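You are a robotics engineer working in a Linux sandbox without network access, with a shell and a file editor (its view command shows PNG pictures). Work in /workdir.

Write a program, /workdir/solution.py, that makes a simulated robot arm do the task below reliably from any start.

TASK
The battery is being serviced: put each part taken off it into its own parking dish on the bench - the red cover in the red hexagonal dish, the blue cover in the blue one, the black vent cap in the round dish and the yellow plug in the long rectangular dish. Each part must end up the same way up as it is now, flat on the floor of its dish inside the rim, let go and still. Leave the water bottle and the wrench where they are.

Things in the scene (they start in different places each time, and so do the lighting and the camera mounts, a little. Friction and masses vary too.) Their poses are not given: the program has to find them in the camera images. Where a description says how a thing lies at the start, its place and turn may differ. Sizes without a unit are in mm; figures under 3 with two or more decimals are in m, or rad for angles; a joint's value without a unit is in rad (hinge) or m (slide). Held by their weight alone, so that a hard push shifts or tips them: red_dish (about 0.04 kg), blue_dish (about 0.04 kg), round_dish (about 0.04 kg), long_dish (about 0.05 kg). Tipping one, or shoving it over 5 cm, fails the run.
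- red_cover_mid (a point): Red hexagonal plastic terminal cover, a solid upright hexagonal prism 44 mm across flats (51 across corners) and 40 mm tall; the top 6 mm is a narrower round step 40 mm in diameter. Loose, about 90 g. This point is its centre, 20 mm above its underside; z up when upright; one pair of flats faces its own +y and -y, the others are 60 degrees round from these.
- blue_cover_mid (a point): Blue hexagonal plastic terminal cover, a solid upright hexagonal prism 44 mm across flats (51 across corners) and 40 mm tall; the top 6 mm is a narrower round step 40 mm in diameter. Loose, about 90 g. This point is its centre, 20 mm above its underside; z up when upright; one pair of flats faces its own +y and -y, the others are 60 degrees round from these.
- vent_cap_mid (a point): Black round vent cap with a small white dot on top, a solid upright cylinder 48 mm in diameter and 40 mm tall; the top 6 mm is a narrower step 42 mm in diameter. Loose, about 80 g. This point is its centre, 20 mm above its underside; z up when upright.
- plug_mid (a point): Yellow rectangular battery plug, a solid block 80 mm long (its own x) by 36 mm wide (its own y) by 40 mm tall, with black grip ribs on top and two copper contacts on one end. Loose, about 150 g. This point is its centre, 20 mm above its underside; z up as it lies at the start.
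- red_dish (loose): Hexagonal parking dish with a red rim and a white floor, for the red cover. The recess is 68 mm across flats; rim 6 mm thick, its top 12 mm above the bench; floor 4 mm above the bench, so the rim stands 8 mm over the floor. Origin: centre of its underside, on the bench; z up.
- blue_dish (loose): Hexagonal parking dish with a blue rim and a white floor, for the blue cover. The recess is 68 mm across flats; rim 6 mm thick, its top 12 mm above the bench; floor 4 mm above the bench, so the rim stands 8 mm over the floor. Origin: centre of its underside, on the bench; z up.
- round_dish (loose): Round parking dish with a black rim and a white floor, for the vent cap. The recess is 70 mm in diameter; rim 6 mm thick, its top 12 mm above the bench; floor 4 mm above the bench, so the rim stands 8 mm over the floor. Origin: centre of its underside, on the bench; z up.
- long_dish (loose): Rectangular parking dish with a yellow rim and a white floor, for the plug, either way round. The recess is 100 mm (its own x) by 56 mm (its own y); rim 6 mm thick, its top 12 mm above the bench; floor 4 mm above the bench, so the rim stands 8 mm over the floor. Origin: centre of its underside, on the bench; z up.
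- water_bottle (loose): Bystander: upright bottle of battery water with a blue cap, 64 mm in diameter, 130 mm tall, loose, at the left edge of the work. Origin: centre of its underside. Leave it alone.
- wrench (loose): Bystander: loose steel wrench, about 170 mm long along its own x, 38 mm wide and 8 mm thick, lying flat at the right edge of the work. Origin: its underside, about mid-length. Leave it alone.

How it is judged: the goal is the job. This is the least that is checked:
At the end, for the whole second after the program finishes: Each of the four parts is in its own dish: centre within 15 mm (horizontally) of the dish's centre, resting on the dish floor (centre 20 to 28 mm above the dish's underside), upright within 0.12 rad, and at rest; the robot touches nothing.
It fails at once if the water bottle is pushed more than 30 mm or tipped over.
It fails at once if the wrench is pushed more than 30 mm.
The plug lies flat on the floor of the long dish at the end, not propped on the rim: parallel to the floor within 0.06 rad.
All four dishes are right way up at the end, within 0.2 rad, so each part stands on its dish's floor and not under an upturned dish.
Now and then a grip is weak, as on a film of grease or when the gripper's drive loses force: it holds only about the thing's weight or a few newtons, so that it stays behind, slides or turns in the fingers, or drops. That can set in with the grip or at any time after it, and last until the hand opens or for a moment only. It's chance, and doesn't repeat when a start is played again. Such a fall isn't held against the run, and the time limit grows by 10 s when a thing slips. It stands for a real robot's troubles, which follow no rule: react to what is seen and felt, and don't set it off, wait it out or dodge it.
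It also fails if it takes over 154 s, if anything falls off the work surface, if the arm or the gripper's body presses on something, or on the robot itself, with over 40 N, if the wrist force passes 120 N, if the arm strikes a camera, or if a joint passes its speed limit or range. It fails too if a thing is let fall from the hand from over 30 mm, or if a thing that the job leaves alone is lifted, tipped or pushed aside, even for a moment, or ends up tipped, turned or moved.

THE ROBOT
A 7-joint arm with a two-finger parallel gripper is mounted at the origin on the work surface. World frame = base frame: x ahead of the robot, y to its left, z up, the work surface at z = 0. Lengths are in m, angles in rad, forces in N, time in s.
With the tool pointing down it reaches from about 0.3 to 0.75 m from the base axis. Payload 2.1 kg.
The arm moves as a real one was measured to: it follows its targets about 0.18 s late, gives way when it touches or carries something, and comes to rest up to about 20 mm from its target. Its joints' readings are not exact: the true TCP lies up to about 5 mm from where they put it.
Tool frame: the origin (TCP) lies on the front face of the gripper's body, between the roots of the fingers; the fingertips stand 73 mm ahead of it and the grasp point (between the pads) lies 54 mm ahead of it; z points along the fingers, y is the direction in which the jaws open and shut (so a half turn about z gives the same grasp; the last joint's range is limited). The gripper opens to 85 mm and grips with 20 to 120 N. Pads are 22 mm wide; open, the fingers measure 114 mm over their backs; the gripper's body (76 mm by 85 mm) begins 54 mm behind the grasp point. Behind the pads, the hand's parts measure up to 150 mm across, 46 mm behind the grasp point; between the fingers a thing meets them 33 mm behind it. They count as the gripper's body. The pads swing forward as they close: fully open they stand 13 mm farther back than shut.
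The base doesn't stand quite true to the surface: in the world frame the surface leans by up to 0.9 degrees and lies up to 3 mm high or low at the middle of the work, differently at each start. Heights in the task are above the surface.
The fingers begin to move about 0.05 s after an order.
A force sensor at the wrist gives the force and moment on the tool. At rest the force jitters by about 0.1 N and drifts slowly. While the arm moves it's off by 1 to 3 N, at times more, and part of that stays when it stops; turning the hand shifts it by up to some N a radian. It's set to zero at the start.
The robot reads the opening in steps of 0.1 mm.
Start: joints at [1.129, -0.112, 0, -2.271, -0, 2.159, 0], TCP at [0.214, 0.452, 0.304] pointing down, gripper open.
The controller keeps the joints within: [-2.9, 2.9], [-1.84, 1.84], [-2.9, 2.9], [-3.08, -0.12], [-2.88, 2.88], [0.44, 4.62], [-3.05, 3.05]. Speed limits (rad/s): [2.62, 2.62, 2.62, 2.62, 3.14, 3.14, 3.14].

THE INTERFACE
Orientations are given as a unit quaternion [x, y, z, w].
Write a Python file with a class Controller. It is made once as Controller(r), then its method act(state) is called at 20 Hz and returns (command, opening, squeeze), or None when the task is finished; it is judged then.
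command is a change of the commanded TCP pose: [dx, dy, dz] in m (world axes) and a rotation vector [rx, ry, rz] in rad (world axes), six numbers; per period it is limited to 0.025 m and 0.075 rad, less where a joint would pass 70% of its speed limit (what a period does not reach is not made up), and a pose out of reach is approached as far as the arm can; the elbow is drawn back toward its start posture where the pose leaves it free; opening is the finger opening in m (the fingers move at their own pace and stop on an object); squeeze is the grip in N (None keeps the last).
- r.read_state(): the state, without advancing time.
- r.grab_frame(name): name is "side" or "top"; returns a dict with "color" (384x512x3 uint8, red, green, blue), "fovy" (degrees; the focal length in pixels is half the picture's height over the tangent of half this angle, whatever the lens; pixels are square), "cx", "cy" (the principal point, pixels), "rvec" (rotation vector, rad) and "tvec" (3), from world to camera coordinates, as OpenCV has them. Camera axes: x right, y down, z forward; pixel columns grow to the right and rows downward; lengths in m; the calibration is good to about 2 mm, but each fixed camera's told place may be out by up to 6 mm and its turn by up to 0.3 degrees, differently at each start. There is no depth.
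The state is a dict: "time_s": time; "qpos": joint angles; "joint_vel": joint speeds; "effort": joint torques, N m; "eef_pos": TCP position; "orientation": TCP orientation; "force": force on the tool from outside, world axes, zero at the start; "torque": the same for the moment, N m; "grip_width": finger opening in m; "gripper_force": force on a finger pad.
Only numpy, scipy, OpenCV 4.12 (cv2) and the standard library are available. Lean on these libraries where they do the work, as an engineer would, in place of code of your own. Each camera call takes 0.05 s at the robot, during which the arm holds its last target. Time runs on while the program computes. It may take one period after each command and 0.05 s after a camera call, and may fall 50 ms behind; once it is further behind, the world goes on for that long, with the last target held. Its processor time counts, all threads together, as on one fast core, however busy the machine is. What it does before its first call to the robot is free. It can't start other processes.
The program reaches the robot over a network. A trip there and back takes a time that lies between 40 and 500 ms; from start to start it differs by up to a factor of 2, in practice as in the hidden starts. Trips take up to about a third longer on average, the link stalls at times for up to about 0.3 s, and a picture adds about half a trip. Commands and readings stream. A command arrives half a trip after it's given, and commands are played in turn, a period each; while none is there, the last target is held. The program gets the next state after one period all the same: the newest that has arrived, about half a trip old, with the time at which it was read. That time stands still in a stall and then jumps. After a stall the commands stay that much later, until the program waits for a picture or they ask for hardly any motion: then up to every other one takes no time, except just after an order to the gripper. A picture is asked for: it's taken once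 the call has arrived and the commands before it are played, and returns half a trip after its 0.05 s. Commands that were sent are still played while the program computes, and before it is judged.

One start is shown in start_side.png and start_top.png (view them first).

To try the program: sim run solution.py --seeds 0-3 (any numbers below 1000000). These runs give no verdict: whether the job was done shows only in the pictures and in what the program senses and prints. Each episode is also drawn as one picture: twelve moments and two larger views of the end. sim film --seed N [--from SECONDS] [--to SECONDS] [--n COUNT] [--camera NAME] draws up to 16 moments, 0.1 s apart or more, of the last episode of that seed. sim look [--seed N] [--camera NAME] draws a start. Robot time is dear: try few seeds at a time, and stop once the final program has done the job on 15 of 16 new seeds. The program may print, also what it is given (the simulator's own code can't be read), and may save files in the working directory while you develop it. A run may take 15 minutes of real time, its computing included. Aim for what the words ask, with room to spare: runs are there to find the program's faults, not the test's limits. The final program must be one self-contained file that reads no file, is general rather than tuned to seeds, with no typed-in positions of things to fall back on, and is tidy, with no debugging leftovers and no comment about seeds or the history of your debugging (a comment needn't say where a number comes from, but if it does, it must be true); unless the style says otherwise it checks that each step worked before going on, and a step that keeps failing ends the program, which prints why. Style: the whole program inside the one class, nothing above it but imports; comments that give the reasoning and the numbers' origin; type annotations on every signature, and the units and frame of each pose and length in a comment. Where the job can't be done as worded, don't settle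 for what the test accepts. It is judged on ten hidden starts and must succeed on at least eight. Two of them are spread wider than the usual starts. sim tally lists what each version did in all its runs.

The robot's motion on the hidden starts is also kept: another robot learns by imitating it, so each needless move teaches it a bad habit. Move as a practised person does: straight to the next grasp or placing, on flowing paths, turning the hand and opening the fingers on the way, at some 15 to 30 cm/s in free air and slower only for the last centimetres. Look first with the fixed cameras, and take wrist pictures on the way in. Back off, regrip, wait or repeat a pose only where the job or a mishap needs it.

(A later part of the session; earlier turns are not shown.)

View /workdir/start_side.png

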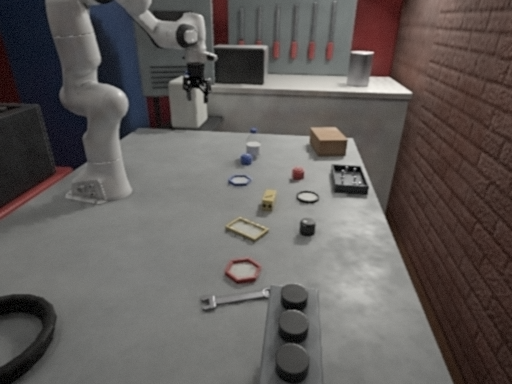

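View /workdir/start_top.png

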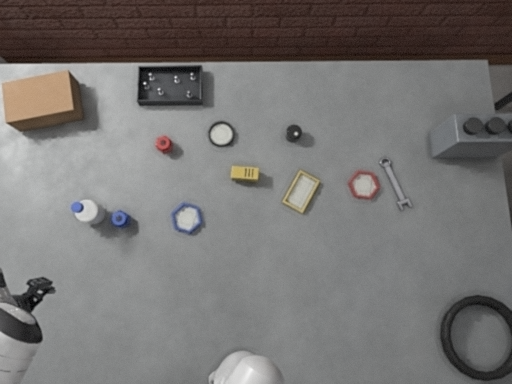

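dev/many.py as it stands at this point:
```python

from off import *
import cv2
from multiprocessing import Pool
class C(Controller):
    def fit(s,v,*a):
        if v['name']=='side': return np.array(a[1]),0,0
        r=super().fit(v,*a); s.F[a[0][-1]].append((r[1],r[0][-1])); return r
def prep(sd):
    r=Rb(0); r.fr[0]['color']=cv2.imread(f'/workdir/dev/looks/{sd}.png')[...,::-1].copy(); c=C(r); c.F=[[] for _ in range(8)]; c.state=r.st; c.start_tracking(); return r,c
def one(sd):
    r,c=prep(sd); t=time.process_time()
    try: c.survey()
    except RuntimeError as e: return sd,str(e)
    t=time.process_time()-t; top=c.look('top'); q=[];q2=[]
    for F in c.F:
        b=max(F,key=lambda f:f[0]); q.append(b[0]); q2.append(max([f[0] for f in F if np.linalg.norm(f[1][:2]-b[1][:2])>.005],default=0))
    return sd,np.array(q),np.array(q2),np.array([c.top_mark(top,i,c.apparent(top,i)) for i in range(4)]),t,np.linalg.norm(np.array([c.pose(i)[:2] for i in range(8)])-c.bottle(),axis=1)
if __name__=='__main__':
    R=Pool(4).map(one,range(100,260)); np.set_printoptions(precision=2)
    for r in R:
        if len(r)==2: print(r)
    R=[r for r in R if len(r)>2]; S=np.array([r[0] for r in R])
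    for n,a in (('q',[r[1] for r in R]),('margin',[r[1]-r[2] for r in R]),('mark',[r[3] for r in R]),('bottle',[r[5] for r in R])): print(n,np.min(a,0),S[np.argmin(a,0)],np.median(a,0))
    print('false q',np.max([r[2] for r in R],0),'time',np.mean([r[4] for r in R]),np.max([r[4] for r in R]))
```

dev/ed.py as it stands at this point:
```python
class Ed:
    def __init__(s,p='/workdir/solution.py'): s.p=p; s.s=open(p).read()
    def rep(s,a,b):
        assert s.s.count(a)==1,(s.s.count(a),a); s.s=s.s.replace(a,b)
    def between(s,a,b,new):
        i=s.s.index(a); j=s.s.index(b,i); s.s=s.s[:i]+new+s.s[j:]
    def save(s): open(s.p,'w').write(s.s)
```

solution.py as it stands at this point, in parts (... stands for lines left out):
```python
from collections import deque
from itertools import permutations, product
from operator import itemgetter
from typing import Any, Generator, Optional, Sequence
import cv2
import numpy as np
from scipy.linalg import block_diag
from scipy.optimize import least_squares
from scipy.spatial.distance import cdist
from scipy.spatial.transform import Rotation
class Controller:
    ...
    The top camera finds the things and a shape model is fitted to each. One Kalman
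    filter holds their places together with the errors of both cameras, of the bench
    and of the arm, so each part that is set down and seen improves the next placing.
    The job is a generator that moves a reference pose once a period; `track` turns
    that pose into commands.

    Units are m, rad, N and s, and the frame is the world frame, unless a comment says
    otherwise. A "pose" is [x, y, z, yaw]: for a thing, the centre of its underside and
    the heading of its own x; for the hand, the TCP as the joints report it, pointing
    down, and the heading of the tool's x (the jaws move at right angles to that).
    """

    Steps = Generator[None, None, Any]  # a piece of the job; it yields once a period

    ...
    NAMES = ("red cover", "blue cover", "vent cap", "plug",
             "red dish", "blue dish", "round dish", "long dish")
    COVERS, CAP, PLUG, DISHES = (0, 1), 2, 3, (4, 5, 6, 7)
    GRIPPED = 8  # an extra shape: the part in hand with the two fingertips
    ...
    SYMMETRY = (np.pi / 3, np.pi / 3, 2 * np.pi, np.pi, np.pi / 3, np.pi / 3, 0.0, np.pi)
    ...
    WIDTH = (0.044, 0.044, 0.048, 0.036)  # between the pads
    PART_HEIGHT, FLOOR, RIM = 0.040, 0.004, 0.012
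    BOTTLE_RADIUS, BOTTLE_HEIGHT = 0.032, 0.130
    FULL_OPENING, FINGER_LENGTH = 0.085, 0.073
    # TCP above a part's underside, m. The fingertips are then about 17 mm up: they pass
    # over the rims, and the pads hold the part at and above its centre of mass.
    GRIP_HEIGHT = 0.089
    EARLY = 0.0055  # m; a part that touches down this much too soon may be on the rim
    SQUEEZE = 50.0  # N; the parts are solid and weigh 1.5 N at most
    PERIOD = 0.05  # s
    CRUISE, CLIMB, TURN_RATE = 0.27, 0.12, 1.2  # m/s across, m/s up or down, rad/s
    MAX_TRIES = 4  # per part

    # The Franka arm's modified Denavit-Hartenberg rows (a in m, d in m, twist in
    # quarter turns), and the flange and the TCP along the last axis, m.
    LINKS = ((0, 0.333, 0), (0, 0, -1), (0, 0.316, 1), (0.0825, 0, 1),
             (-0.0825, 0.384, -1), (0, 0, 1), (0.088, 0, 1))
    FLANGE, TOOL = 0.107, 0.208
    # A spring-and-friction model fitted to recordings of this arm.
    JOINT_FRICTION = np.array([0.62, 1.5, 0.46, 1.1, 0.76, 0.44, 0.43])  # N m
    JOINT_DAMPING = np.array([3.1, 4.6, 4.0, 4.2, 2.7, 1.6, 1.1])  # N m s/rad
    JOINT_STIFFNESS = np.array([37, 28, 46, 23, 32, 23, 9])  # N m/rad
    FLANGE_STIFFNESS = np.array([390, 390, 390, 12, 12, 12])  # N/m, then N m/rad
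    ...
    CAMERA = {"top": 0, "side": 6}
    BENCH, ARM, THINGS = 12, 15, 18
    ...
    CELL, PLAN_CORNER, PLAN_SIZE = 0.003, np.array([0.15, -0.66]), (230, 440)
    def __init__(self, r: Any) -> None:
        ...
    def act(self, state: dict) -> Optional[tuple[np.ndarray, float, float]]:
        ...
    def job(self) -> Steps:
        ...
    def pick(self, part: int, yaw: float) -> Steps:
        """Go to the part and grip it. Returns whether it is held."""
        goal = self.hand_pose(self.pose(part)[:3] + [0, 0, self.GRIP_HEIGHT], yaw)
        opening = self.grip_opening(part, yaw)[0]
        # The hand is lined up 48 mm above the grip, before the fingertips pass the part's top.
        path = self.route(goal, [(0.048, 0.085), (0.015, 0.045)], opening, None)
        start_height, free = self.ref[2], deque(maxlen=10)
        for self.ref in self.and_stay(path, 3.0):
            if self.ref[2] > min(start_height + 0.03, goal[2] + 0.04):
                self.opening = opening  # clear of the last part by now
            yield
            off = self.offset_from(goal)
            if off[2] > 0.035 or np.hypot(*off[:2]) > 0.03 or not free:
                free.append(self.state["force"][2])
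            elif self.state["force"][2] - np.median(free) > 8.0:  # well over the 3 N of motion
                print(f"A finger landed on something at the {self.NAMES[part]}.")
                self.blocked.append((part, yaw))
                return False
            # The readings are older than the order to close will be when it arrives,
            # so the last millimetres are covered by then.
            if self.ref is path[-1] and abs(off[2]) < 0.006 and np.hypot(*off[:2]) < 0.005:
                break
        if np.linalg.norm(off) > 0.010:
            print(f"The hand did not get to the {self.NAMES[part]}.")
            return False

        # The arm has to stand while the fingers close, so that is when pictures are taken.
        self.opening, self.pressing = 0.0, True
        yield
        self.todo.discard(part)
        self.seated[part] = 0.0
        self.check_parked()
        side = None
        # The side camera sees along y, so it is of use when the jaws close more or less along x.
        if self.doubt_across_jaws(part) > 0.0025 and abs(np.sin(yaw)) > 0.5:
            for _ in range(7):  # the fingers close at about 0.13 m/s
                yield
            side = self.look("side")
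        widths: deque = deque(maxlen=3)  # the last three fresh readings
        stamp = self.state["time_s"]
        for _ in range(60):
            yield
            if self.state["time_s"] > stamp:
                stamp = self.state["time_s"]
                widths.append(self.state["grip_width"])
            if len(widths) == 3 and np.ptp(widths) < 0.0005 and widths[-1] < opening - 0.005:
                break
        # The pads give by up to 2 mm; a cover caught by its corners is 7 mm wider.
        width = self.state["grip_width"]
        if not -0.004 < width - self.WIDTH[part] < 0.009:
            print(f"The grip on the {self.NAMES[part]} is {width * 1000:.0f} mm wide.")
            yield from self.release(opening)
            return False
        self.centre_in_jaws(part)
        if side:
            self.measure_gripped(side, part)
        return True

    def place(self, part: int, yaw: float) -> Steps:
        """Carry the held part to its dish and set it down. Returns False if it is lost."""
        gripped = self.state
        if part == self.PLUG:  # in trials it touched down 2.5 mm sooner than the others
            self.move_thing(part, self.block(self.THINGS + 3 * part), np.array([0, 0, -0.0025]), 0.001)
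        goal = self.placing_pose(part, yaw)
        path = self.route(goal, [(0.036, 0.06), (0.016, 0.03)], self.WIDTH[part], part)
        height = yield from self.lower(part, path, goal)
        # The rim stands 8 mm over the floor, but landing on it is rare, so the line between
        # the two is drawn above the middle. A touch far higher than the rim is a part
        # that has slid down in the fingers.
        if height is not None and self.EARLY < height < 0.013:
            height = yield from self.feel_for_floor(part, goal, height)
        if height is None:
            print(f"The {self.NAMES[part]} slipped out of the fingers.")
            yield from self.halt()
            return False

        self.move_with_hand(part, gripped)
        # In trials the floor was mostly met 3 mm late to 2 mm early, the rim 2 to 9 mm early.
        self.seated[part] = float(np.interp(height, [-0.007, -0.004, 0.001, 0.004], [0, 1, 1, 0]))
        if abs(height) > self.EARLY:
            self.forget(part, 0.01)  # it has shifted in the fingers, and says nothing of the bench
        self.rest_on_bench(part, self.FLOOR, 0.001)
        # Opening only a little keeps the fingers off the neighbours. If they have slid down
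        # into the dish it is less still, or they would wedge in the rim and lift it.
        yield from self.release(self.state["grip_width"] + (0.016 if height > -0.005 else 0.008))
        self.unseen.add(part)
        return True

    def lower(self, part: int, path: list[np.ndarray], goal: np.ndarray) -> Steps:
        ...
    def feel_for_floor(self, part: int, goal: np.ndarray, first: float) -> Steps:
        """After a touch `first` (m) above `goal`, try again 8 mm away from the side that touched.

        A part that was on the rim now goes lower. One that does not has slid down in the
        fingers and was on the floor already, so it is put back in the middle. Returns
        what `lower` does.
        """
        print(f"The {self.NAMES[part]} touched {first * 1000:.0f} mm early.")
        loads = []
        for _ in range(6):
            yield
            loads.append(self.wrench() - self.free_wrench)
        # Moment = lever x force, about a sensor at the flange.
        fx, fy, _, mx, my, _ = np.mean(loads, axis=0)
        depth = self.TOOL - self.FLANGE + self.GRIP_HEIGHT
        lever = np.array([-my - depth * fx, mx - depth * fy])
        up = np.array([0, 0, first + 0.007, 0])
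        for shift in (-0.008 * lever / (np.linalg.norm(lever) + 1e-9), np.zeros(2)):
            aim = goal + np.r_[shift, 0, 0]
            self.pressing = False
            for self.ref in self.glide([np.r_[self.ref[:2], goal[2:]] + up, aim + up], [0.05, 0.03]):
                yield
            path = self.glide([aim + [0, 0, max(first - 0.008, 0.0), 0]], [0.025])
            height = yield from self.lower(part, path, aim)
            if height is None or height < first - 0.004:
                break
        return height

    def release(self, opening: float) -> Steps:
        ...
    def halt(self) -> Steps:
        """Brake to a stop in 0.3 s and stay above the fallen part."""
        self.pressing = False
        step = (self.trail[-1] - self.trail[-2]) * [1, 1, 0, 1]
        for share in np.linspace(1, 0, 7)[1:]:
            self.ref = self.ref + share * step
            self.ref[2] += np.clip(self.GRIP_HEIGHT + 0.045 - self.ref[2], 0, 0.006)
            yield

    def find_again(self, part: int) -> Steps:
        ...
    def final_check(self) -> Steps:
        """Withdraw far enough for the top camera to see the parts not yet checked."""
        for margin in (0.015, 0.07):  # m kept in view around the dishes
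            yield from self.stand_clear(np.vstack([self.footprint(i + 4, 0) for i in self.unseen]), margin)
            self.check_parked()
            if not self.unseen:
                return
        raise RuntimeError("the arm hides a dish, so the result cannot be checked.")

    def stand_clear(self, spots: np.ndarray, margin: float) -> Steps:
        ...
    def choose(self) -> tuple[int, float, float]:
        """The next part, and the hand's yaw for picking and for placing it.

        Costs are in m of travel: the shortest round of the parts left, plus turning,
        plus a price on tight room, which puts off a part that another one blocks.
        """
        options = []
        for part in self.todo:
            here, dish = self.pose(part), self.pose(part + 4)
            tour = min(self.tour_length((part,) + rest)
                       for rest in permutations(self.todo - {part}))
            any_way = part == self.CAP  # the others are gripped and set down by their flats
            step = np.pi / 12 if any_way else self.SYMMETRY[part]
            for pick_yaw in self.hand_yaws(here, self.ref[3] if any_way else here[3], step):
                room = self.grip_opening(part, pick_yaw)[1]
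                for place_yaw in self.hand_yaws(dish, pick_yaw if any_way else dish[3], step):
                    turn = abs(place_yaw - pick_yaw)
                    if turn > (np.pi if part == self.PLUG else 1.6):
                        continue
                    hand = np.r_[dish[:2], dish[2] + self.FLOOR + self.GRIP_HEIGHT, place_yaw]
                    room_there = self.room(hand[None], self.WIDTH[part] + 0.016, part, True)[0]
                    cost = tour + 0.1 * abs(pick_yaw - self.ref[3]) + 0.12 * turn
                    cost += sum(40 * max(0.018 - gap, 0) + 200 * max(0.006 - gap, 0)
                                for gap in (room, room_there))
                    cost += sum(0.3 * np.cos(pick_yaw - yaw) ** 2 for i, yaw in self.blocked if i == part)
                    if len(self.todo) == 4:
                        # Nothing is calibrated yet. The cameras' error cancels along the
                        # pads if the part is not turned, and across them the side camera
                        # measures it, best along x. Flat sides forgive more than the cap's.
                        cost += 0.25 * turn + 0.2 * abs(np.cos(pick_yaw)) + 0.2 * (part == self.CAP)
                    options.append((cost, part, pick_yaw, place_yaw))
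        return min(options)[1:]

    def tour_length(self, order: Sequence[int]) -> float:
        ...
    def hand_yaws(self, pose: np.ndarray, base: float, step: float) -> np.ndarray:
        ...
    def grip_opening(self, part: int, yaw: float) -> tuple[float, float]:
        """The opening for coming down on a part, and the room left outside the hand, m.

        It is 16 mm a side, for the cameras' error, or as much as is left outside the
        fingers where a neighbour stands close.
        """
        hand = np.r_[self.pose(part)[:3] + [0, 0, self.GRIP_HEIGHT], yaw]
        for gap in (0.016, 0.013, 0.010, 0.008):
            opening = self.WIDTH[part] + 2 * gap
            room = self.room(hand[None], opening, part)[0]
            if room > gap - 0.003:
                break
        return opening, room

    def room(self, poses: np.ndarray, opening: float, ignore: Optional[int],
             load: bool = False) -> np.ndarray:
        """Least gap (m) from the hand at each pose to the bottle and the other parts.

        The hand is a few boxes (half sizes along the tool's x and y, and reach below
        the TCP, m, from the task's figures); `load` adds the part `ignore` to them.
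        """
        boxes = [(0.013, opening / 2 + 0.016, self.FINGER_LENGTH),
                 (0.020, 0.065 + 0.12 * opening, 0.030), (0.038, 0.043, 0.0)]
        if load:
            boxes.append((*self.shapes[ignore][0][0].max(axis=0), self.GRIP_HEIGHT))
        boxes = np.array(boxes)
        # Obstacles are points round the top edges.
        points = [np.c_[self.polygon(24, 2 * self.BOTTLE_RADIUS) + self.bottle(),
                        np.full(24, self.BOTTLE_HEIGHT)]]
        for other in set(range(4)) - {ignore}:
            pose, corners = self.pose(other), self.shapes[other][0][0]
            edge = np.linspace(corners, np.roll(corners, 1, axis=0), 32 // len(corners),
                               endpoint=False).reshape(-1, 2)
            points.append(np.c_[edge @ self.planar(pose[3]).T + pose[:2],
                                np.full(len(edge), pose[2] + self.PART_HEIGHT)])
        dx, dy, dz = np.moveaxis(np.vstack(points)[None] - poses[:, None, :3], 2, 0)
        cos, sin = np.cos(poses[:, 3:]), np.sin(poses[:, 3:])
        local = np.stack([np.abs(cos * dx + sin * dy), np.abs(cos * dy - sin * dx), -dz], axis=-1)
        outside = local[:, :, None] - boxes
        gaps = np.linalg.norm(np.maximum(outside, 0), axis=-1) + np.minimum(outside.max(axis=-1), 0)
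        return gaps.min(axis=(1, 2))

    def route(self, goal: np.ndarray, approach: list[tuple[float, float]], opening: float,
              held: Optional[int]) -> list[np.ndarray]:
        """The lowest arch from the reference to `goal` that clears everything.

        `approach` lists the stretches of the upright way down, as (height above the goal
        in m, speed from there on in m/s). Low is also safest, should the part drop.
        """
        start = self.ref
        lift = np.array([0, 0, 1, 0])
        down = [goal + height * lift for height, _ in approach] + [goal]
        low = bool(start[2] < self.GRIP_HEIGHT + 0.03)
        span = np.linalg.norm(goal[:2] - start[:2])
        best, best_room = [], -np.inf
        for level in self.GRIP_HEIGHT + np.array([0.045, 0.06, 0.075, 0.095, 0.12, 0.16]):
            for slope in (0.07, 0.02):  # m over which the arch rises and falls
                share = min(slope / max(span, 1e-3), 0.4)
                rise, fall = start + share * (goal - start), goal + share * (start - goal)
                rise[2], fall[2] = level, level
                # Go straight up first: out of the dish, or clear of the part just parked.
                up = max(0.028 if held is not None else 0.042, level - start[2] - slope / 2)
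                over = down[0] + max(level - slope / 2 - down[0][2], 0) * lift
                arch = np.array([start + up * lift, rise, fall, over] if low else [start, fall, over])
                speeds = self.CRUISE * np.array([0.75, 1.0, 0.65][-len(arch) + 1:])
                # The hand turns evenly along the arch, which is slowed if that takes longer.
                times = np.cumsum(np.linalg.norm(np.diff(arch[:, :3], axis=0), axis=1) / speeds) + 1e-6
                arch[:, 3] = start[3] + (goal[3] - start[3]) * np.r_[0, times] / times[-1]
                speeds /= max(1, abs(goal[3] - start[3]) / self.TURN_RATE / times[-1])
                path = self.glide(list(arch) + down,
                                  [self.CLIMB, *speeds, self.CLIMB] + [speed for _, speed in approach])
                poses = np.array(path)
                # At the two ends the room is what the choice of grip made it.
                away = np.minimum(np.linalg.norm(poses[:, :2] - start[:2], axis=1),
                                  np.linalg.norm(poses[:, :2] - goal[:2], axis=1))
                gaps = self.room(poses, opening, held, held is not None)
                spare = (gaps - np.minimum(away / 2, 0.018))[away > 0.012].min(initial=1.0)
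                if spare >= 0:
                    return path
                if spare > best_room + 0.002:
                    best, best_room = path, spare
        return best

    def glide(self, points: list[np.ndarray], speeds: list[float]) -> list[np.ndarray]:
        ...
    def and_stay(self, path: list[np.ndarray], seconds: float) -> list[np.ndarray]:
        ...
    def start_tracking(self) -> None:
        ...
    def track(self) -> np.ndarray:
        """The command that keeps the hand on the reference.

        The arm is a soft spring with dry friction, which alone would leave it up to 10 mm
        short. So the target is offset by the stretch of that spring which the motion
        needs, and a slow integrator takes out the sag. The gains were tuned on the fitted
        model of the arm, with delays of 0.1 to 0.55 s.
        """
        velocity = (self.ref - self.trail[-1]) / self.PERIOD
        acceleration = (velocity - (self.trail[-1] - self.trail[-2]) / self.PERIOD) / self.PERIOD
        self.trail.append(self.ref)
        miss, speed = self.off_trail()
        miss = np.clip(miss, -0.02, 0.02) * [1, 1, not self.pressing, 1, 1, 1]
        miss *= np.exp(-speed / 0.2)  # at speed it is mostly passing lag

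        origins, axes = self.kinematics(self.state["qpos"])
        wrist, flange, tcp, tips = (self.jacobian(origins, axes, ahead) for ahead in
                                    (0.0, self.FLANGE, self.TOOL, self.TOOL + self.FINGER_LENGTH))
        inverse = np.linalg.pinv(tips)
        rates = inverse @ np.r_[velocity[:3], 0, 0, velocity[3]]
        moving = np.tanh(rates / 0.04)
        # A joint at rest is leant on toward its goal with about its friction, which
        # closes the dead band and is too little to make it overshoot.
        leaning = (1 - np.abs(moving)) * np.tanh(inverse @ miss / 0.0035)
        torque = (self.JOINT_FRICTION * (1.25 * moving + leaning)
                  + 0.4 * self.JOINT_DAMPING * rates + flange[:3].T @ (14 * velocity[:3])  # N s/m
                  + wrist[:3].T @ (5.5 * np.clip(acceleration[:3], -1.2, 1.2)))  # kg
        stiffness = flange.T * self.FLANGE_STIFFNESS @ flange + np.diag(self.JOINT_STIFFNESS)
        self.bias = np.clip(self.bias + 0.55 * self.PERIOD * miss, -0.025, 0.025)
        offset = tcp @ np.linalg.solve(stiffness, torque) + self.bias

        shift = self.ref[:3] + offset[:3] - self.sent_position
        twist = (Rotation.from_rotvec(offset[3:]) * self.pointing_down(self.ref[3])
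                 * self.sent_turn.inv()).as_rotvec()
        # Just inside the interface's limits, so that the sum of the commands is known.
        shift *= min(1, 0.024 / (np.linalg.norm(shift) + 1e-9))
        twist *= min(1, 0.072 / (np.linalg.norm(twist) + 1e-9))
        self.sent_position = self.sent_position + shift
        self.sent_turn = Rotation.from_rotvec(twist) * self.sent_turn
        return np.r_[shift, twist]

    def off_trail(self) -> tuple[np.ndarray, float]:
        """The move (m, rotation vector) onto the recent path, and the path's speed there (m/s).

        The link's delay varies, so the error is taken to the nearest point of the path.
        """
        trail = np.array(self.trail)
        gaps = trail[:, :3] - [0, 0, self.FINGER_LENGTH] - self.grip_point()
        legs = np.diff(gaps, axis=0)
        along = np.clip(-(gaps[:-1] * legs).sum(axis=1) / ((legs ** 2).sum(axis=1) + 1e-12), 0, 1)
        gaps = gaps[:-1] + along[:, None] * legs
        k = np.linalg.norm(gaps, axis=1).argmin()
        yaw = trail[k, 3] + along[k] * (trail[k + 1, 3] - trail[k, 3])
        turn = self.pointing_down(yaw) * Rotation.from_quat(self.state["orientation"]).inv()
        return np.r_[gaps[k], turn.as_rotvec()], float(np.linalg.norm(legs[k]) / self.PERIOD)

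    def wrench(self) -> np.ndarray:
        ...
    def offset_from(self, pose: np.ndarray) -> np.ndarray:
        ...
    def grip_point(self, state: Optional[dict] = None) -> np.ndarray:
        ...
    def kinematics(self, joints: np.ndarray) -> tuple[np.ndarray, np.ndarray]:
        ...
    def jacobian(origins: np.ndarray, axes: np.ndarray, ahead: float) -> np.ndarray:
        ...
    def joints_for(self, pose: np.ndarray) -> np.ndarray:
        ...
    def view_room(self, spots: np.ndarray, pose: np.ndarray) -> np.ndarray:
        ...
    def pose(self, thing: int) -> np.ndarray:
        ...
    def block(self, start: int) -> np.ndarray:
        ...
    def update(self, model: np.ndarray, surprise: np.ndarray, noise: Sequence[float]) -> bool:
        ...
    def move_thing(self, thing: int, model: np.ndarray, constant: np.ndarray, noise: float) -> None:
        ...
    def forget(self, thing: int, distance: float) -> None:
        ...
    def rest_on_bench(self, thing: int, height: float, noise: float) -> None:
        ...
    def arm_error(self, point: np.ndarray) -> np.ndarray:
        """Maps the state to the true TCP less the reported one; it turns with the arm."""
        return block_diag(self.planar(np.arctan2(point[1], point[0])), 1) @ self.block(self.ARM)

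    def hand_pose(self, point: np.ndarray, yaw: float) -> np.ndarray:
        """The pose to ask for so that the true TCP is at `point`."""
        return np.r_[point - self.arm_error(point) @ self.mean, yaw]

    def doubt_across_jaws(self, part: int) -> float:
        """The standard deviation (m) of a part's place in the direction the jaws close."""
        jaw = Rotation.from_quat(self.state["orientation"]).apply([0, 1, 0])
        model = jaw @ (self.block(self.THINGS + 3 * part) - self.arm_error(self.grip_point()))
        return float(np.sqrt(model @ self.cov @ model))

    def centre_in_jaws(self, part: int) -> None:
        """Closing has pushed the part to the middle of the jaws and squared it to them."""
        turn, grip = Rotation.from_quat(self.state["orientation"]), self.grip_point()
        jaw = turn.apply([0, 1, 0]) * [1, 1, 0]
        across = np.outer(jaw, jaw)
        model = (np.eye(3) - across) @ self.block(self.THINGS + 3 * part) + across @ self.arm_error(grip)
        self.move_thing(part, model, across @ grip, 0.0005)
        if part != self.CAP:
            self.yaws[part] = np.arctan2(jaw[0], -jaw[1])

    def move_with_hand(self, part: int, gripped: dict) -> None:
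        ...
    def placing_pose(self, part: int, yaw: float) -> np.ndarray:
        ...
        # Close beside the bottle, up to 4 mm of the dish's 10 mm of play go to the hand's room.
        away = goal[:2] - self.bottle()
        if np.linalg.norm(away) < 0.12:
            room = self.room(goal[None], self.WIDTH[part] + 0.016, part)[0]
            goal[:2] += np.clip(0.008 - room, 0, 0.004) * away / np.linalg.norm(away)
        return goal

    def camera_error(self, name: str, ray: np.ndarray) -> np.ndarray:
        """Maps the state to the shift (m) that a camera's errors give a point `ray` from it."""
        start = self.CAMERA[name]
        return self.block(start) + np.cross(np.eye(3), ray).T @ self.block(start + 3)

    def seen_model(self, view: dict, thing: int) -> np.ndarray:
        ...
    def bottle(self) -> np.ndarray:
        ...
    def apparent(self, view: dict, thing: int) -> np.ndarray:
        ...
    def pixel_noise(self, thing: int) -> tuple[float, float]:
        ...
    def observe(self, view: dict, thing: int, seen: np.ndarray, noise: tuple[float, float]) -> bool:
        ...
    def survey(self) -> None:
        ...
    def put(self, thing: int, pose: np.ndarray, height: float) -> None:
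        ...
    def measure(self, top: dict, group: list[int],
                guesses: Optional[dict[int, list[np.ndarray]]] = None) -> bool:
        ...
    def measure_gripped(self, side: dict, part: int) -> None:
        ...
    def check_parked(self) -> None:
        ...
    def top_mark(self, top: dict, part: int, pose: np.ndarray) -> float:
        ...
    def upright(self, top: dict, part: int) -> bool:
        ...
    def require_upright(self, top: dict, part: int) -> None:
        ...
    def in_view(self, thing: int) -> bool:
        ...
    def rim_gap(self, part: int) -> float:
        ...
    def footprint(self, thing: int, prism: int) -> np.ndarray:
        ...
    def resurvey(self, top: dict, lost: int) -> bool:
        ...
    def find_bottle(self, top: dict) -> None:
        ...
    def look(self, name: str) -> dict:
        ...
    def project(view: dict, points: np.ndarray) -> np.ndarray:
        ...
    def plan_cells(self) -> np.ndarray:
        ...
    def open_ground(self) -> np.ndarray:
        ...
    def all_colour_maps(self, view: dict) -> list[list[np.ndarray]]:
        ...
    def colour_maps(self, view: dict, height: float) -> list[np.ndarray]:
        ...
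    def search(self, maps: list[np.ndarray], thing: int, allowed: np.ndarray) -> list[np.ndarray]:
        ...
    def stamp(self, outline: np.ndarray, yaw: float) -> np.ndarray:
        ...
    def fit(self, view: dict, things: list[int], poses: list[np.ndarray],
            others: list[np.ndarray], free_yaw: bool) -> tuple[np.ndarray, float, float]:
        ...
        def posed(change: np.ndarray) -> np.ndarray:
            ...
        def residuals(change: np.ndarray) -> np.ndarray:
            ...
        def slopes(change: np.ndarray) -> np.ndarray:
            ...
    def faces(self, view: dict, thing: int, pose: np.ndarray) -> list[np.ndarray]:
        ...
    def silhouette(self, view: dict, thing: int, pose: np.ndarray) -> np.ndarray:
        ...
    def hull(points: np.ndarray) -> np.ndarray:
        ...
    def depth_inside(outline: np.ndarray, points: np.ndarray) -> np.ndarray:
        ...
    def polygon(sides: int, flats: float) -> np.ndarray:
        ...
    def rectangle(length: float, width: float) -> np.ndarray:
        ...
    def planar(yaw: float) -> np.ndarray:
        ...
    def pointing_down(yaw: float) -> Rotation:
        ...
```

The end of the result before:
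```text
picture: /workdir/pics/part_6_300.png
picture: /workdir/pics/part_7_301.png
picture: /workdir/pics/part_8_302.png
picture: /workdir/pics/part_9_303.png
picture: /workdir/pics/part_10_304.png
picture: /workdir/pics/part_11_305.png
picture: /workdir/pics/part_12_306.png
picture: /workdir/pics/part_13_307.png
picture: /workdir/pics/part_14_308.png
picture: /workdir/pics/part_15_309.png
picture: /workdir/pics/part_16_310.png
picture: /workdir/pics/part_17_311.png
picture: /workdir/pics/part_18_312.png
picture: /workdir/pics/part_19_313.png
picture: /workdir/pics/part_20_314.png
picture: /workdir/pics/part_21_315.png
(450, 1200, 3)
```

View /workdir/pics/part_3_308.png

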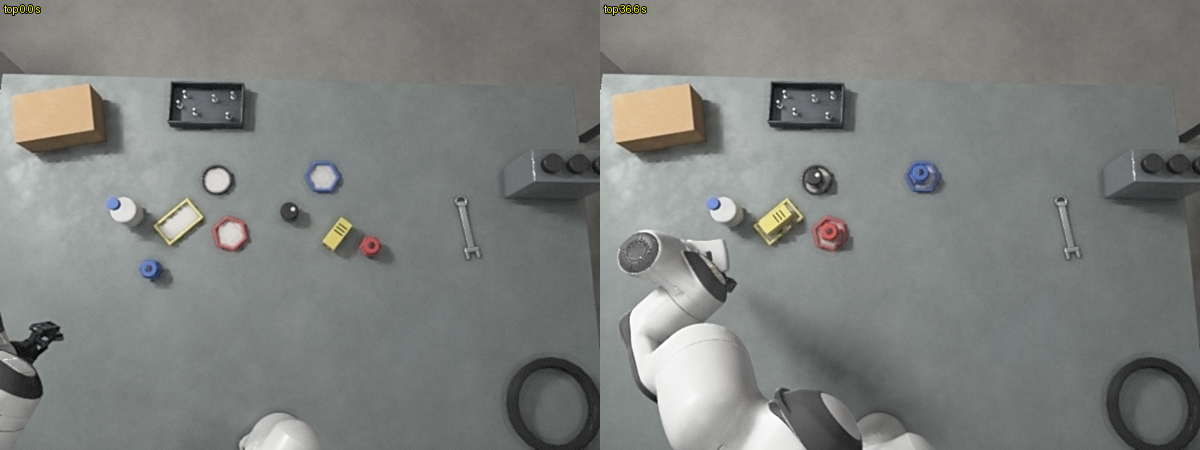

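```bash
cd /workdir; python3 - <<'E'
import cv2,numpy as np
T=[]
for k,s in enumerate(range(300,316)):
    im=cv2.imread(f'pics/part_{k+6}_{s}.png'); a,b=im[:,:600],im[:,600:]
    d=np.clip(128+2*(b.astype(int)-a),0,255).astype(np.uint8)[110:330,60:540].copy(); cv2.putText(d,str(s),(200,20),0,.7,(0,255,255),2); T.append(d)
cv2.imwrite('dev/m.png',np.vstack([np.hstack(T[i:i+4]) for i in range(0,16,4)]))
E
```

View /workdir/dev/m.png

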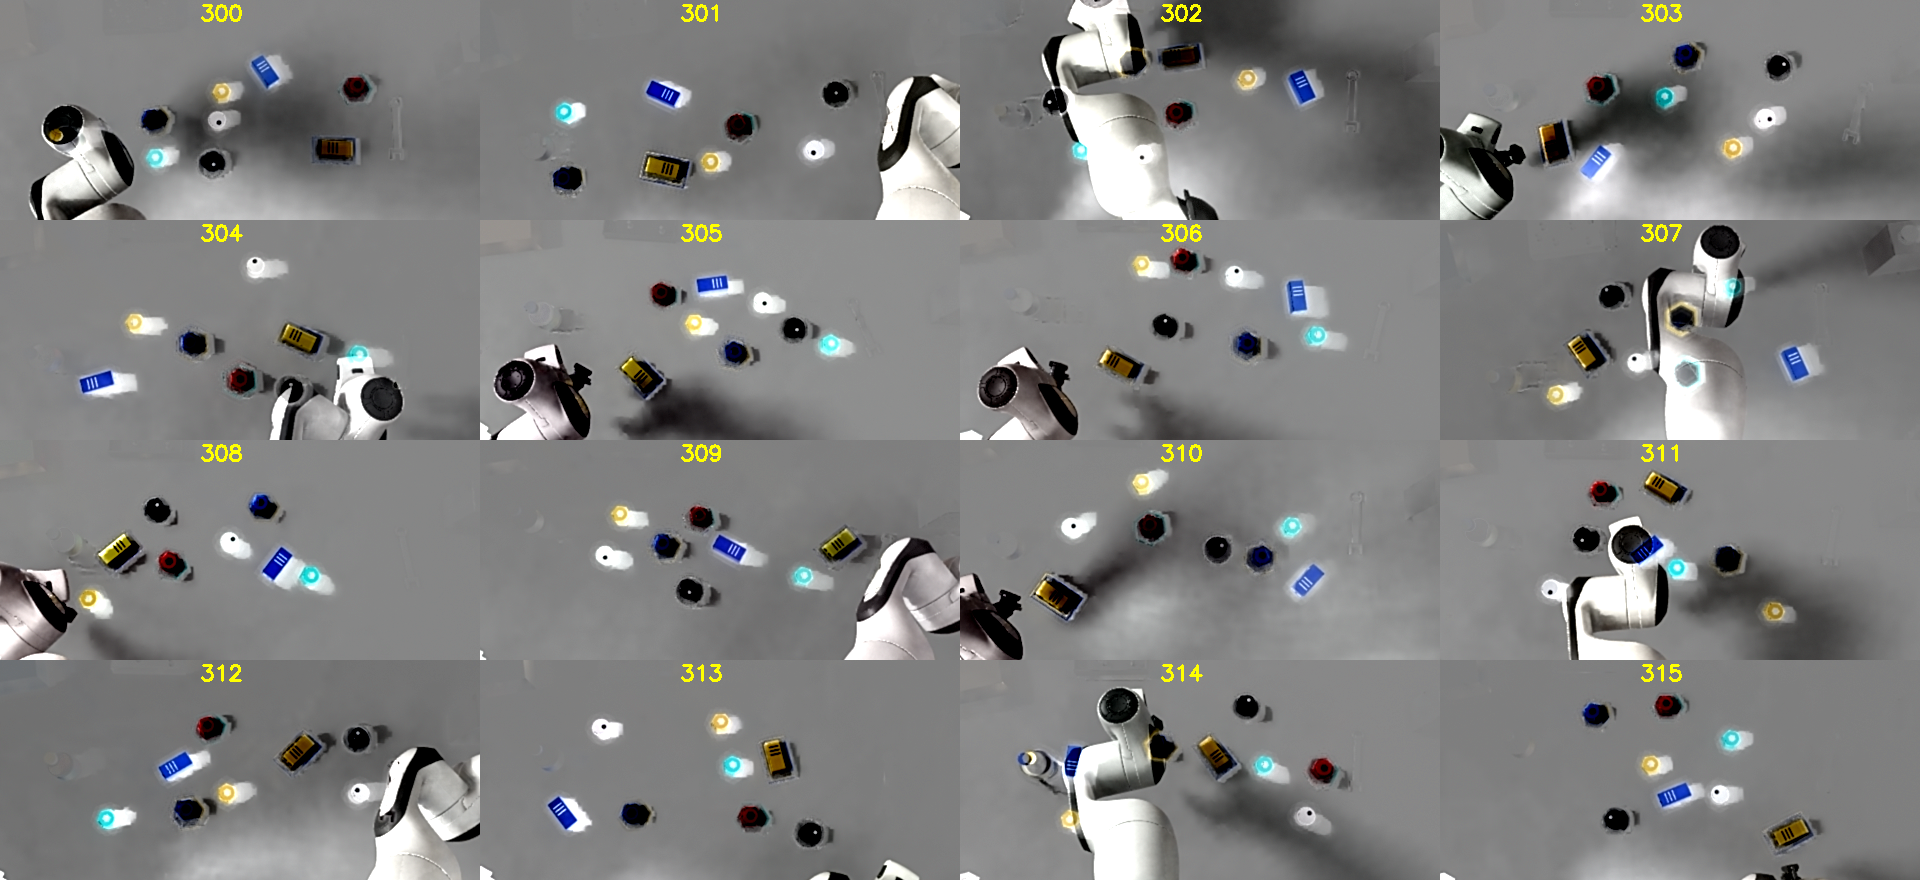

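```bash
cd /workdir; sim film --seed 314 --n 16 --camera side; sim look --seed 314 --camera top
```

View /workdir/pics/part_20_314.png

View /workdir/pics/part_22_314.png

```text
picture: /workdir/pics/part_22_314.png
picture: /workdir/pics/look_173.png
```

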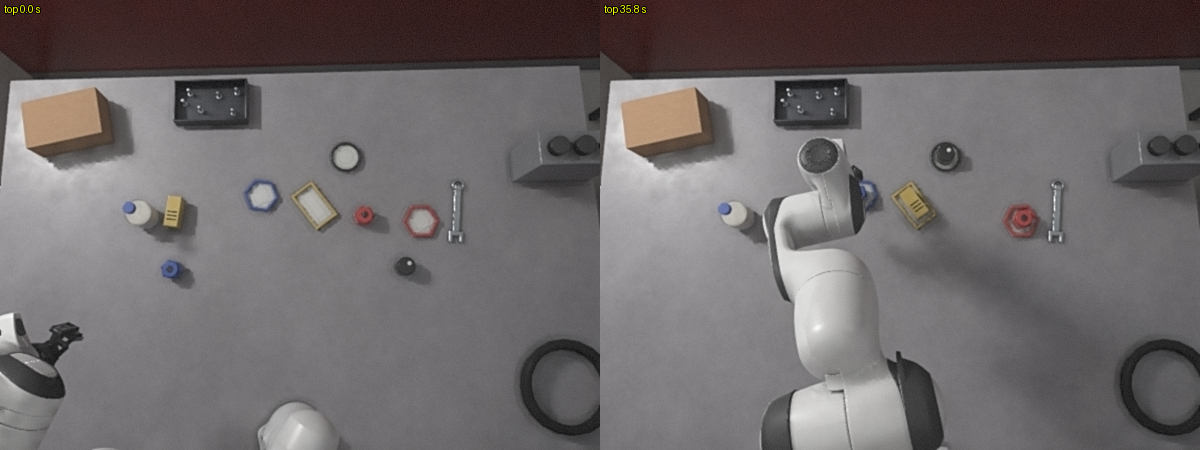

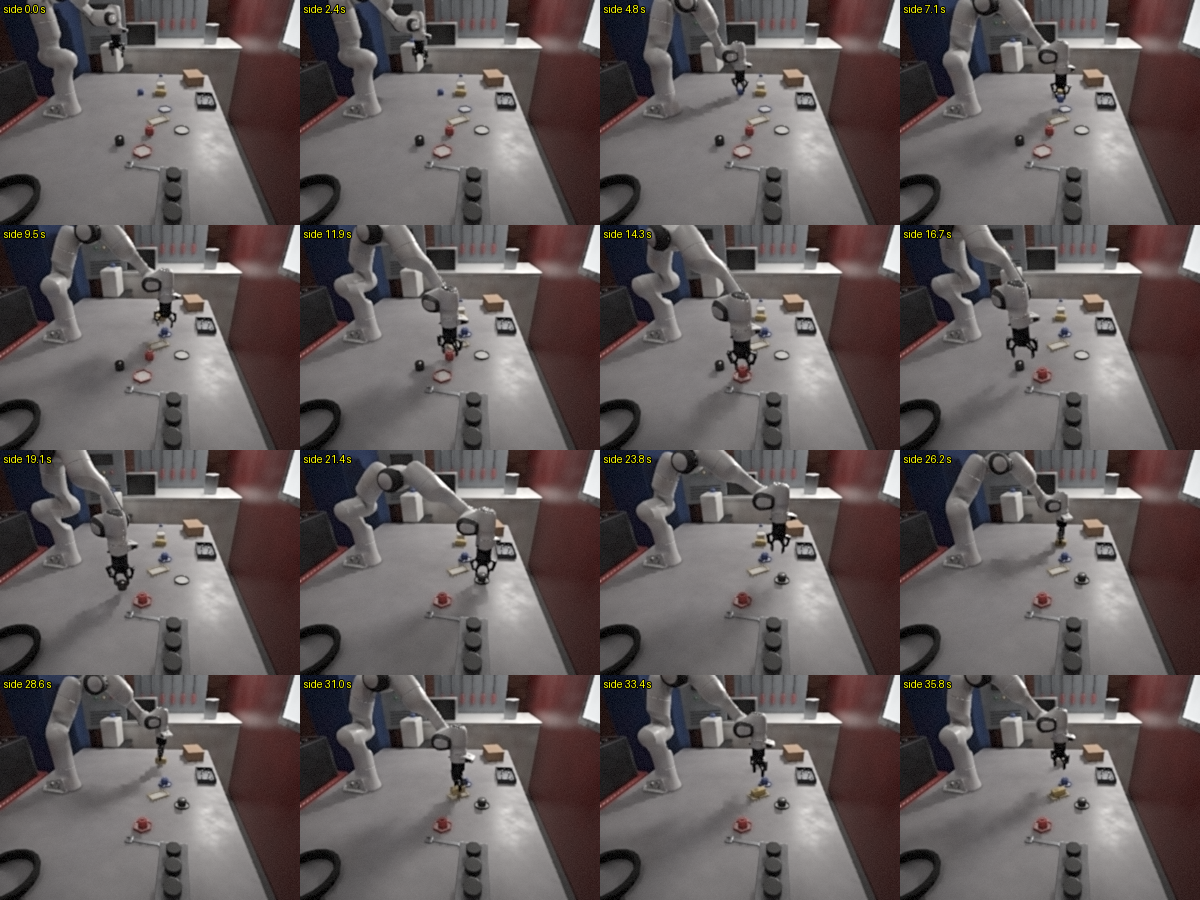

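```bash
cd /workdir/dev; cp ../pics/look_173.png looks/314.png; cat > g314.py <<'E'
from many import *
np.set_printoptions(precision=3)
r,c=prep(314); c.survey(); p=c.pose(3); d=c.bottle()-p[:2]; print(c.planar(-p[3])@d, c.grip_opening(3,p[3]))
c=make(0); s=c.look('side'); b=c.bottle(); u=c.project(s,np.r_[b,.065]); x0,y0=(u-[20,25]).astype(int)
im=cv2.resize(s['image'][y0:y0+50,x0:x0+40].astype(np.uint8),None,fx=14,fy=14,interpolation=cv2.INTER_CUBIC)
for z in np.arange(0,.131,.01):
    for dx in (-.032,.032):
        q=(c.project(s,np.r_[b+[dx,0],z])-[x0,y0]+.5)*14; cv2.circle(im,tuple(map(int,q)),2,(255,0,0),-1)
cv2.imwrite('m.png',im[...,::-1])
E
python3 g314.py; grep -n "pointing_down\|self.ref\b\|\[0, 0, 1, 0\]\|hand_pose\|self.room(\|grip_opening" ../solution.py
```

View /workdir/dev/m.png

```text
[ 0.02  -0.078] (0.052, np.float64(-0.018500304219592888))
111:        self.ref = np.zeros(4)  # the pose the hand should have now
154:        goal = self.hand_pose(self.pose(part)[:3] + [0, 0, self.GRIP_HEIGHT], yaw)
155:        opening = self.grip_opening(part, yaw)[0]
158:        start_height, free = self.ref[2], deque(maxlen=10)
159:        for self.ref in self.and_stay(path, 3.0):
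160:            if self.ref[2] > min(start_height + 0.03, goal[2] + 0.04):
172:            if self.ref is path[-1] and abs(off[2]) < 0.006 and np.hypot(*off[:2]) < 0.005:
249:        path = list(np.array(self.and_stay(path, 0.4)) - np.outer(creep, [0, 0, 1, 0]))
254:                self.ref = pose
255:            self.pressing = step >= summit and np.linalg.norm(self.ref[:3] - goal[:3]) < 0.03
295:            for self.ref in self.glide([np.r_[self.ref[:2], goal[2:]] + up, aim + up], [0.05, 0.03]):
322:            self.ref = self.ref + share * step
323:            self.ref[2] += np.clip(self.GRIP_HEIGHT + 0.045 - self.ref[2], 0, 0.006)
351:        radius, bearing = np.hypot(*self.ref[:2]), np.arctan2(self.ref[1], self.ref[0])
353:                             self.GRIP_HEIGHT + 0.08, self.ref[3] + a])
356:        distances = [np.linalg.norm(option[:2] - self.ref[:2]) for option in options]
364:        start_height = self.ref[2]
365:        for self.ref in self.route(goal, [], self.FULL_OPENING, None):
366:            if self.ref[2] > start_height + 0.03:
387:            for pick_yaw in self.hand_yaws(here, self.ref[3] if any_way else here[3], step):
388:                room = self.grip_opening(part, pick_yaw)[1]
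394:                    room_there = self.room(hand[None], self.WIDTH[part] + 0.016, part, True)[0]
395:                    cost = tour + 0.1 * abs(pick_yaw - self.ref[3]) + 0.12 * turn
409:        stops = [self.ref[:2]] + [self.pose(i + k)[:2] for i in order for k in (0, 4)]
417:    def grip_opening(self, part: int, yaw: float) -> tuple[float, float]:
426:            room = self.room(hand[None], opening, part)[0]
466:        start = self.ref
467:        lift = np.array([0, 0, 1, 0])
492:                gaps = self.room(poses, opening, held, held is not None)
505:        nodes = np.array([self.ref] + points)
526:        self.ref = np.r_[self.sent_position, np.arctan2(heading[1], heading[0])]
527:        self.trail.extend([self.ref] * 2)
537:        velocity = (self.ref - self.trail[-1]) / self.PERIOD
539:        self.trail.append(self.ref)
560:        shift = self.ref[:3] + offset[:3] - self.sent_position
561:        twist = (Rotation.from_rotvec(offset[3:]) * self.pointing_down(self.ref[3])
582:        turn = self.pointing_down(yaw) * Rotation.from_quat(self.state["orientation"]).inv()
632:        tab = self.pointing_down(pose[3] - np.pi / 4).apply([0.04, 0, 0])
684:    def hand_pose(self, point: np.ndarray, yaw: float) -> np.ndarray:
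717:        turn = self.pointing_down(yaw) * Rotation.from_quat(self.state["orientation"]).inv()
718:        goal = self.hand_pose(self.pose(part + 4)[:3] - turn.apply(hang)
723:            room = self.room(goal[None], self.WIDTH[part] + 0.016, part)[0]
839:        pose, grip = np.r_[self.apparent(side, part)[:3], self.ref[3]], self.grip_point()
906:        return bool(self.view_room(self.footprint(thing, 0), self.ref).min() > 0.008)
1000:        visible = self.view_room(cells.reshape(-1, 2), self.ref).reshape(cells.shape[:2]) > 0.01
1184:    def pointing_down(yaw: float) -> Rotation:
```

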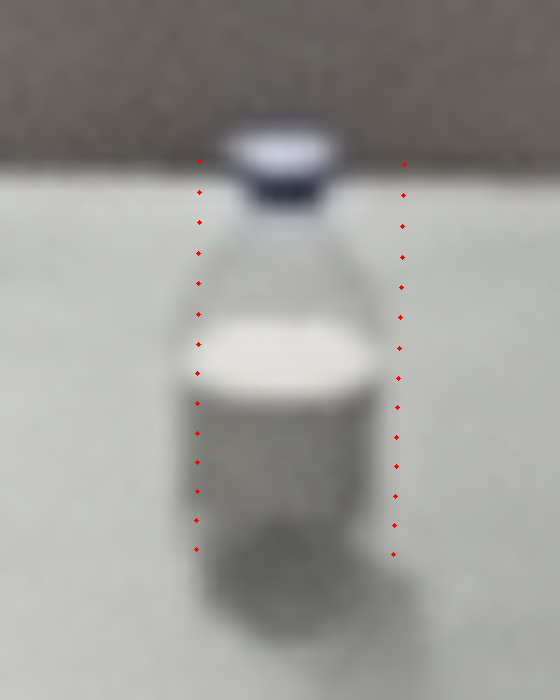

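```bash
cd /workdir/dev; cat > e29.py <<'E'
from ed import Ed
e=Ed()
e.between('''    otherwise. A "pose" is''','''    """

    Steps''','''    otherwise. A thing's "pose" is [x, y, z, yaw]: the centre of its underside and the
    heading of its own x. The hand's is [x, y, z, yaw, lean]: the TCP when pointing down,
    the heading of the tool's x (the jaws move at right angles to that), and a turn about
    that x through the fingertips, which is zero except close beside the bottle.
''')
e.rep("self.ref = np.zeros(4)  # the pose the hand should have now","self.ref = np.zeros(5)  # the pose the joints should report for the hand now")
e.rep('''        goal = self.hand_pose(self.pose(part)[:3] + [0, 0, self.GRIP_HEIGHT], yaw)
        opening = self.grip_opening(part, yaw)[0]
''','''        stance = self.stance(part, part, yaw)
        goal, opening = self.as_reported(stance), self.grip_opening(part, stance)[0]
''')
e.rep('''        self.check_parked()
        side = None
        # The side camera sees along y, so it is of use when the jaws close more or less along x.
        if self.doubt_across_jaws(part) > 0.0025 and abs(np.sin(yaw)) > 0.5:
''','''        side, plumb = None, goal[4] == 0  # what a leaning arm hides is not modelled
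        if plumb:
            self.check_parked()
        # The side camera sees along y, so it is of use when the jaws close more or less along x.
        if plumb and self.doubt_across_jaws(part) > 0.0025 and abs(np.sin(yaw)) > 0.5:
''')
e.rep('''        if abs(height) > self.EARLY:
            self.forget(part, 0.01)  # it has shifted in the fingers, and says nothing of the bench
''','''        if abs(height) > self.EARLY or goal[4]:
            self.forget(part, 0.01)  # shifted in the fingers or on edge, it says nothing of the bench
''')
e.rep("np.outer(creep, [0, 0, 1, 0])","np.outer(creep, self.UP)")
e.rep("        lift = np.array([0, 0, 1, 0])\n","")
e.rep("goal + height * lift","goal + height * self.UP")
e.rep("0) * lift","0) * self.UP")
e.rep("start + up * lift","start + up * self.UP")
e.rep("    MAX_TRIES = 4  # per part\n","    MAX_TRIES = 4  # per part\n    UP = np.array([0, 0, 1, 0, 0])  # as a change of the hand's pose\n")
e.rep("up = np.array([0, 0, first + 0.007, 0])","up = (first + 0.007) * self.UP")
e.rep("np.r_[shift, 0, 0]","np.r_[shift, 0, 0, 0]")
e.rep("aim + [0, 0, max(first - 0.008, 0.0), 0]","aim + max(first - 0.008, 0.0) * self.UP")
e.rep("* [1, 1, 0, 1]","* (1 - self.UP)")
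e.rep("self.ref[3] + a])","self.ref[3] + a, 0])")
e.rep('''                room = self.grip_opening(part, pick_yaw)[1]
''','''                taking = self.stance(part, part, pick_yaw)
                room = self.grip_opening(part, taking)[1]
''')
e.between("                    hand = np.r_[dish[:2]","                    cost += sum(40",'''                    leaving = self.stance(part, part + 4, place_yaw)
                    room_there = self.room(leaving[None], self.WIDTH[part] + 0.016, part, True)[0]
                    cost = tour + 0.1 * abs(pick_yaw - self.ref[3]) + 0.12 * turn
                    cost += 3 * (abs(taking[4]) + abs(leaving[4]))
''')
e.between("    def grip_opening",'''        """The opening for''','''    def stance(self, part: int, thing: int, yaw: float) -> np.ndarray:
        """The hand's true pose for holding a part where `thing` is: itself or its dish.

        The hand is wider than the gap that may be left beside the bottle. It then leans
        away, by as little as leaves 8 mm, and the part stands on an edge while it is held.
        """
        place = self.pose(thing)[:3] + [0, 0, self.GRIP_HEIGHT + self.FLOOR * (thing != part)]
        away = place[:2] - self.bottle()
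        if np.linalg.norm(away) > 0.12:  # the hand's half width, the bottle's, and some
            return np.r_[place, yaw, 0]
        side = np.sign(away @ [np.sin(yaw), -np.cos(yaw)])
        leans = np.array([0, 0.1, 0.2, 0.3])
        options = np.array([np.r_[place, yaw, side * lean] + self.on_edge(part, lean) * self.UP
                            for lean in leans])
        rooms = self.room(options, self.WIDTH[part] + 0.016, part)
        return options[np.argmax(np.minimum(rooms, 0.008) - 0.015 * leans)]

    def on_edge(self, part: int, lean: float) -> float:
        """How far (m) the middle of a part's underside rises when it is leant on an edge."""
        return self.WIDTH[part] / 2 * abs(np.sin(lean))

    def grip_opening(self, part: int, hand: np.ndarray) -> tuple[float, float]:
''')
e.rep("        hand = np.r_[self.pose(part)[:3] + [0, 0, self.GRIP_HEIGHT], yaw]\n","")
e.between("        The hand is a few boxes","    def route",'''        The hand is a few boxes: fingers, linkage, knuckles and body (half sizes along the
        tool's x and y, and reach past the TCP, m). `load` adds the part `ignore` to them.
        """
        boxes = [(0.013, opening / 2 + 0.016, self.FINGER_LENGTH), (0.020, opening / 2 + 0.033, 0.025),
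                 (0.020, 0.070, 0.0), (0.038, 0.043, 0.0)]
        if load:
            boxes.append((*self.shapes[ignore][0][0].max(axis=0), self.GRIP_HEIGHT))
        # The bottle is a stack of balls that takes in its cap; a part is points round its top edge.
        heights = np.linspace(0.02, self.BOTTLE_HEIGHT - 0.025, 12)
        points = [np.c_[np.tile(self.bottle(), (len(heights), 1)), heights]]
        for other in set(range(4)) - {ignore}:
            pose, corners = self.pose(other), self.shapes[other][0][0]
            edge = np.linspace(corners, np.roll(corners, 1, axis=0), 32 // len(corners),
                               endpoint=False).reshape(-1, 2)
            points.append(np.c_[edge @ self.planar(pose[3]).T + pose[:2],
                                np.full(len(edge), pose[2] + self.PART_HEIGHT)])
        finger = np.array([0, 0, self.FINGER_LENGTH])
        local = (np.vstack(points) - (poses[:, None, :3] - finger)) @ self.attitude(poses).as_matrix()
        outside = (np.dstack([np.abs(local[..., :2]), local[..., 2]]) + finger)[:, :, None] - boxes
        gaps = np.linalg.norm(np.maximum(outside, 0), axis=-1) + np.minimum(outside.max(axis=-1), 0)
        gaps[:, :len(heights)] -= self.BOTTLE_RADIUS
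        return gaps.min(axis=(1, 2))

''')
e.rep("arch[:, 3] = start[3] + (goal[3] - start[3]) * np.r_[0, times] / times[-1]","arch[:, 3:] = start[3:] + np.outer(np.r_[0, times] / times[-1], goal[3:] - start[3:])")
e.rep("np.arctan2(heading[1], heading[0])]","np.arctan2(heading[1], heading[0]), 0]")
e.rep('''        velocity = (self.ref - self.trail[-1]) / self.PERIOD
''','''        attitude, finger = self.attitude(self.ref), np.array([0, 0, self.FINGER_LENGTH])
        velocity = (self.ref - self.trail[-1]) / self.PERIOD
''')
e.rep("rates = inverse @ np.r_[velocity[:3], 0, 0, velocity[3]]","rates = inverse @ np.r_[velocity[:3], attitude.apply([velocity[4], 0, 0]) + [0, 0, velocity[3]]]")
e.rep('''        shift = self.ref[:3] + offset[:3] - self.sent_position
        twist = (Rotation.from_rotvec(offset[3:]) * self.pointing_down(self.ref[3])
                 * self.sent_turn.inv()).as_rotvec()
''','''        shift = self.ref[:3] - finger - attitude.apply(finger) + offset[:3] - self.sent_position
        twist = (Rotation.from_rotvec(offset[3:]) * attitude * self.sent_turn.inv()).as_rotvec()
''')
e.rep('''        yaw = trail[k, 3] + along[k] * (trail[k + 1, 3] - trail[k, 3])
        turn = self.pointing_down(yaw) *''','''        nearest = trail[k] + along[k] * (trail[k + 1] - trail[k])
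        turn = self.attitude(nearest) *''')
e.rep("tab = self.pointing_down(pose[3] - np.pi / 4).apply([0.04, 0, 0])","tab = np.r_[self.planar(pose[3] - np.pi / 4) @ [0.04, 0], 0]")
e.between("    def hand_pose","    def doubt_across",'''    def as_reported(self, pose: np.ndarray) -> np.ndarray:
        """What the joints will report when the hand is truly at a pose."""
        return pose - np.r_[self.arm_error(pose[:3]) @ self.mean, 0, 0]

''')
e.between("        jaw = turn.apply([0, 1, 0]) * [1, 1, 0]","        if part != self.CAP:",'''        jaw, lean = turn.apply([0, 1, 0]), abs(self.ref[4])
        across = np.outer(jaw, jaw)
        along = np.eye(3) - across
        model = along @ self.block(self.THINGS + 3 * part) + across @ self.arm_error(grip)
        self.move_thing(part, model, across @ grip + along @ [0, 0, self.on_edge(part, lean)],
                        0.0005 + 0.01 * lean)
''')
e.between("        turn = self.pointing_down(yaw) * Rotation","    def camera_error",'''        goal = self.stance(part, part + 4, yaw)
        turn = self.attitude(goal) * Rotation.from_quat(self.state["orientation"]).inv()
        goal[:3] += [0, 0, self.FINGER_LENGTH - self.GRIP_HEIGHT] - turn.apply(hang)
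        return self.as_reported(goal)

''')
i=e.s.index("    def pointing_down")
e.s=e.s[:i]+'''    def attitude(pose: np.ndarray) -> Rotation:
        """The tool's orientation at a pose of the hand, or at each of several."""
        return Rotation.from_euler("xz", np.stack([np.pi + pose[..., 4], pose[..., 3]], axis=-1))
'''
e.save()
E
python3 e29.py; cat > plan.py <<'E'
from many import *
def one(sd):
    r,c=prep(sd); c.survey(); out=[]; flag=False; T=0; tc=0; N=0
    while c.todo:
        t=time.process_time(); p,a,b=c.choose(); st=c.stance(p,p,a); op,room=c.grip_opening(p,st)
        pa=c.route(st,[(0.048, 0.085), (0.015, 0.045)],op,None); c.ref=st; tc=max(tc,time.process_time()-t)
        g=c.stance(p,p+4,b); pb=c.route(g,[(0.036, 0.06), (0.016, 0.03)],c.WIDTH[p],p); c.ref=g
        pa,pb=np.array(pa),np.array(pb); r1=c.room(pa[pa[:,2]>st[2]+.035],op,None).min(); r2=c.room(pb,c.WIDTH[p],p,True).min()
        r3=c.room(g[None],c.WIDTH[p]+.016,p)[0]
        c.put(p,c.pose(p+4),.004); c.todo.discard(p); N+=len(pa)+len(pb)
        flag|=bool(st[4] or g[4] or min(room,r2,r3)<.005)
        out.append('%d lean %.1f %.1f op%.0f room %.0f %.0f path %.0f %.0f h%.0f/%.0f'%(p,st[4],g[4],op*1e3,room*1e3,r3*1e3,r1*1e3,r2*1e3,pa[10:,2].max()*1e3,pb[:,2].max()*1e3))
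    return sd,flag,tc,N/20,' | '.join(out)
if __name__=='__main__':
    R=Pool(4).map(one,list(range(100,260))+[314])
    for r in R:
        if r[1]: print(r[0],r[4])
    print(np.mean([r[2] for r in R]),np.max([r[2] for r in R]),np.mean([r[3] for r in R]))
E
OMP_NUM_THREADS=1 python3 plan.py
```

```text
181 1 lean 0.0 0.0 op76 room 124 92 path 11 20 h267/149 | 2 lean 0.0 0.0 op80 room 57 150 path 8 71 h148/132 | 0 lean 0.0 0.0 op76 room 42 76 path 8 42 h149/134 | 3 lean 0.0 -0.2 op68 room 85 14 path 11 14 h135/164
314 1 lean 0.0 0.0 op76 room 42 170 path 14 40 h252/134 | 0 lean 0.0 0.0 op76 room 97 50 path 8 56 h149/133 | 2 lean 0.0 0.0 op80 room 38 183 path 8 42 h146/134 | 3 lean 0.3 0.0 op52 room 2 75 path 9 2 h149/164
0.10936834017391296 0.18519110900000157 23.552484472049688
```

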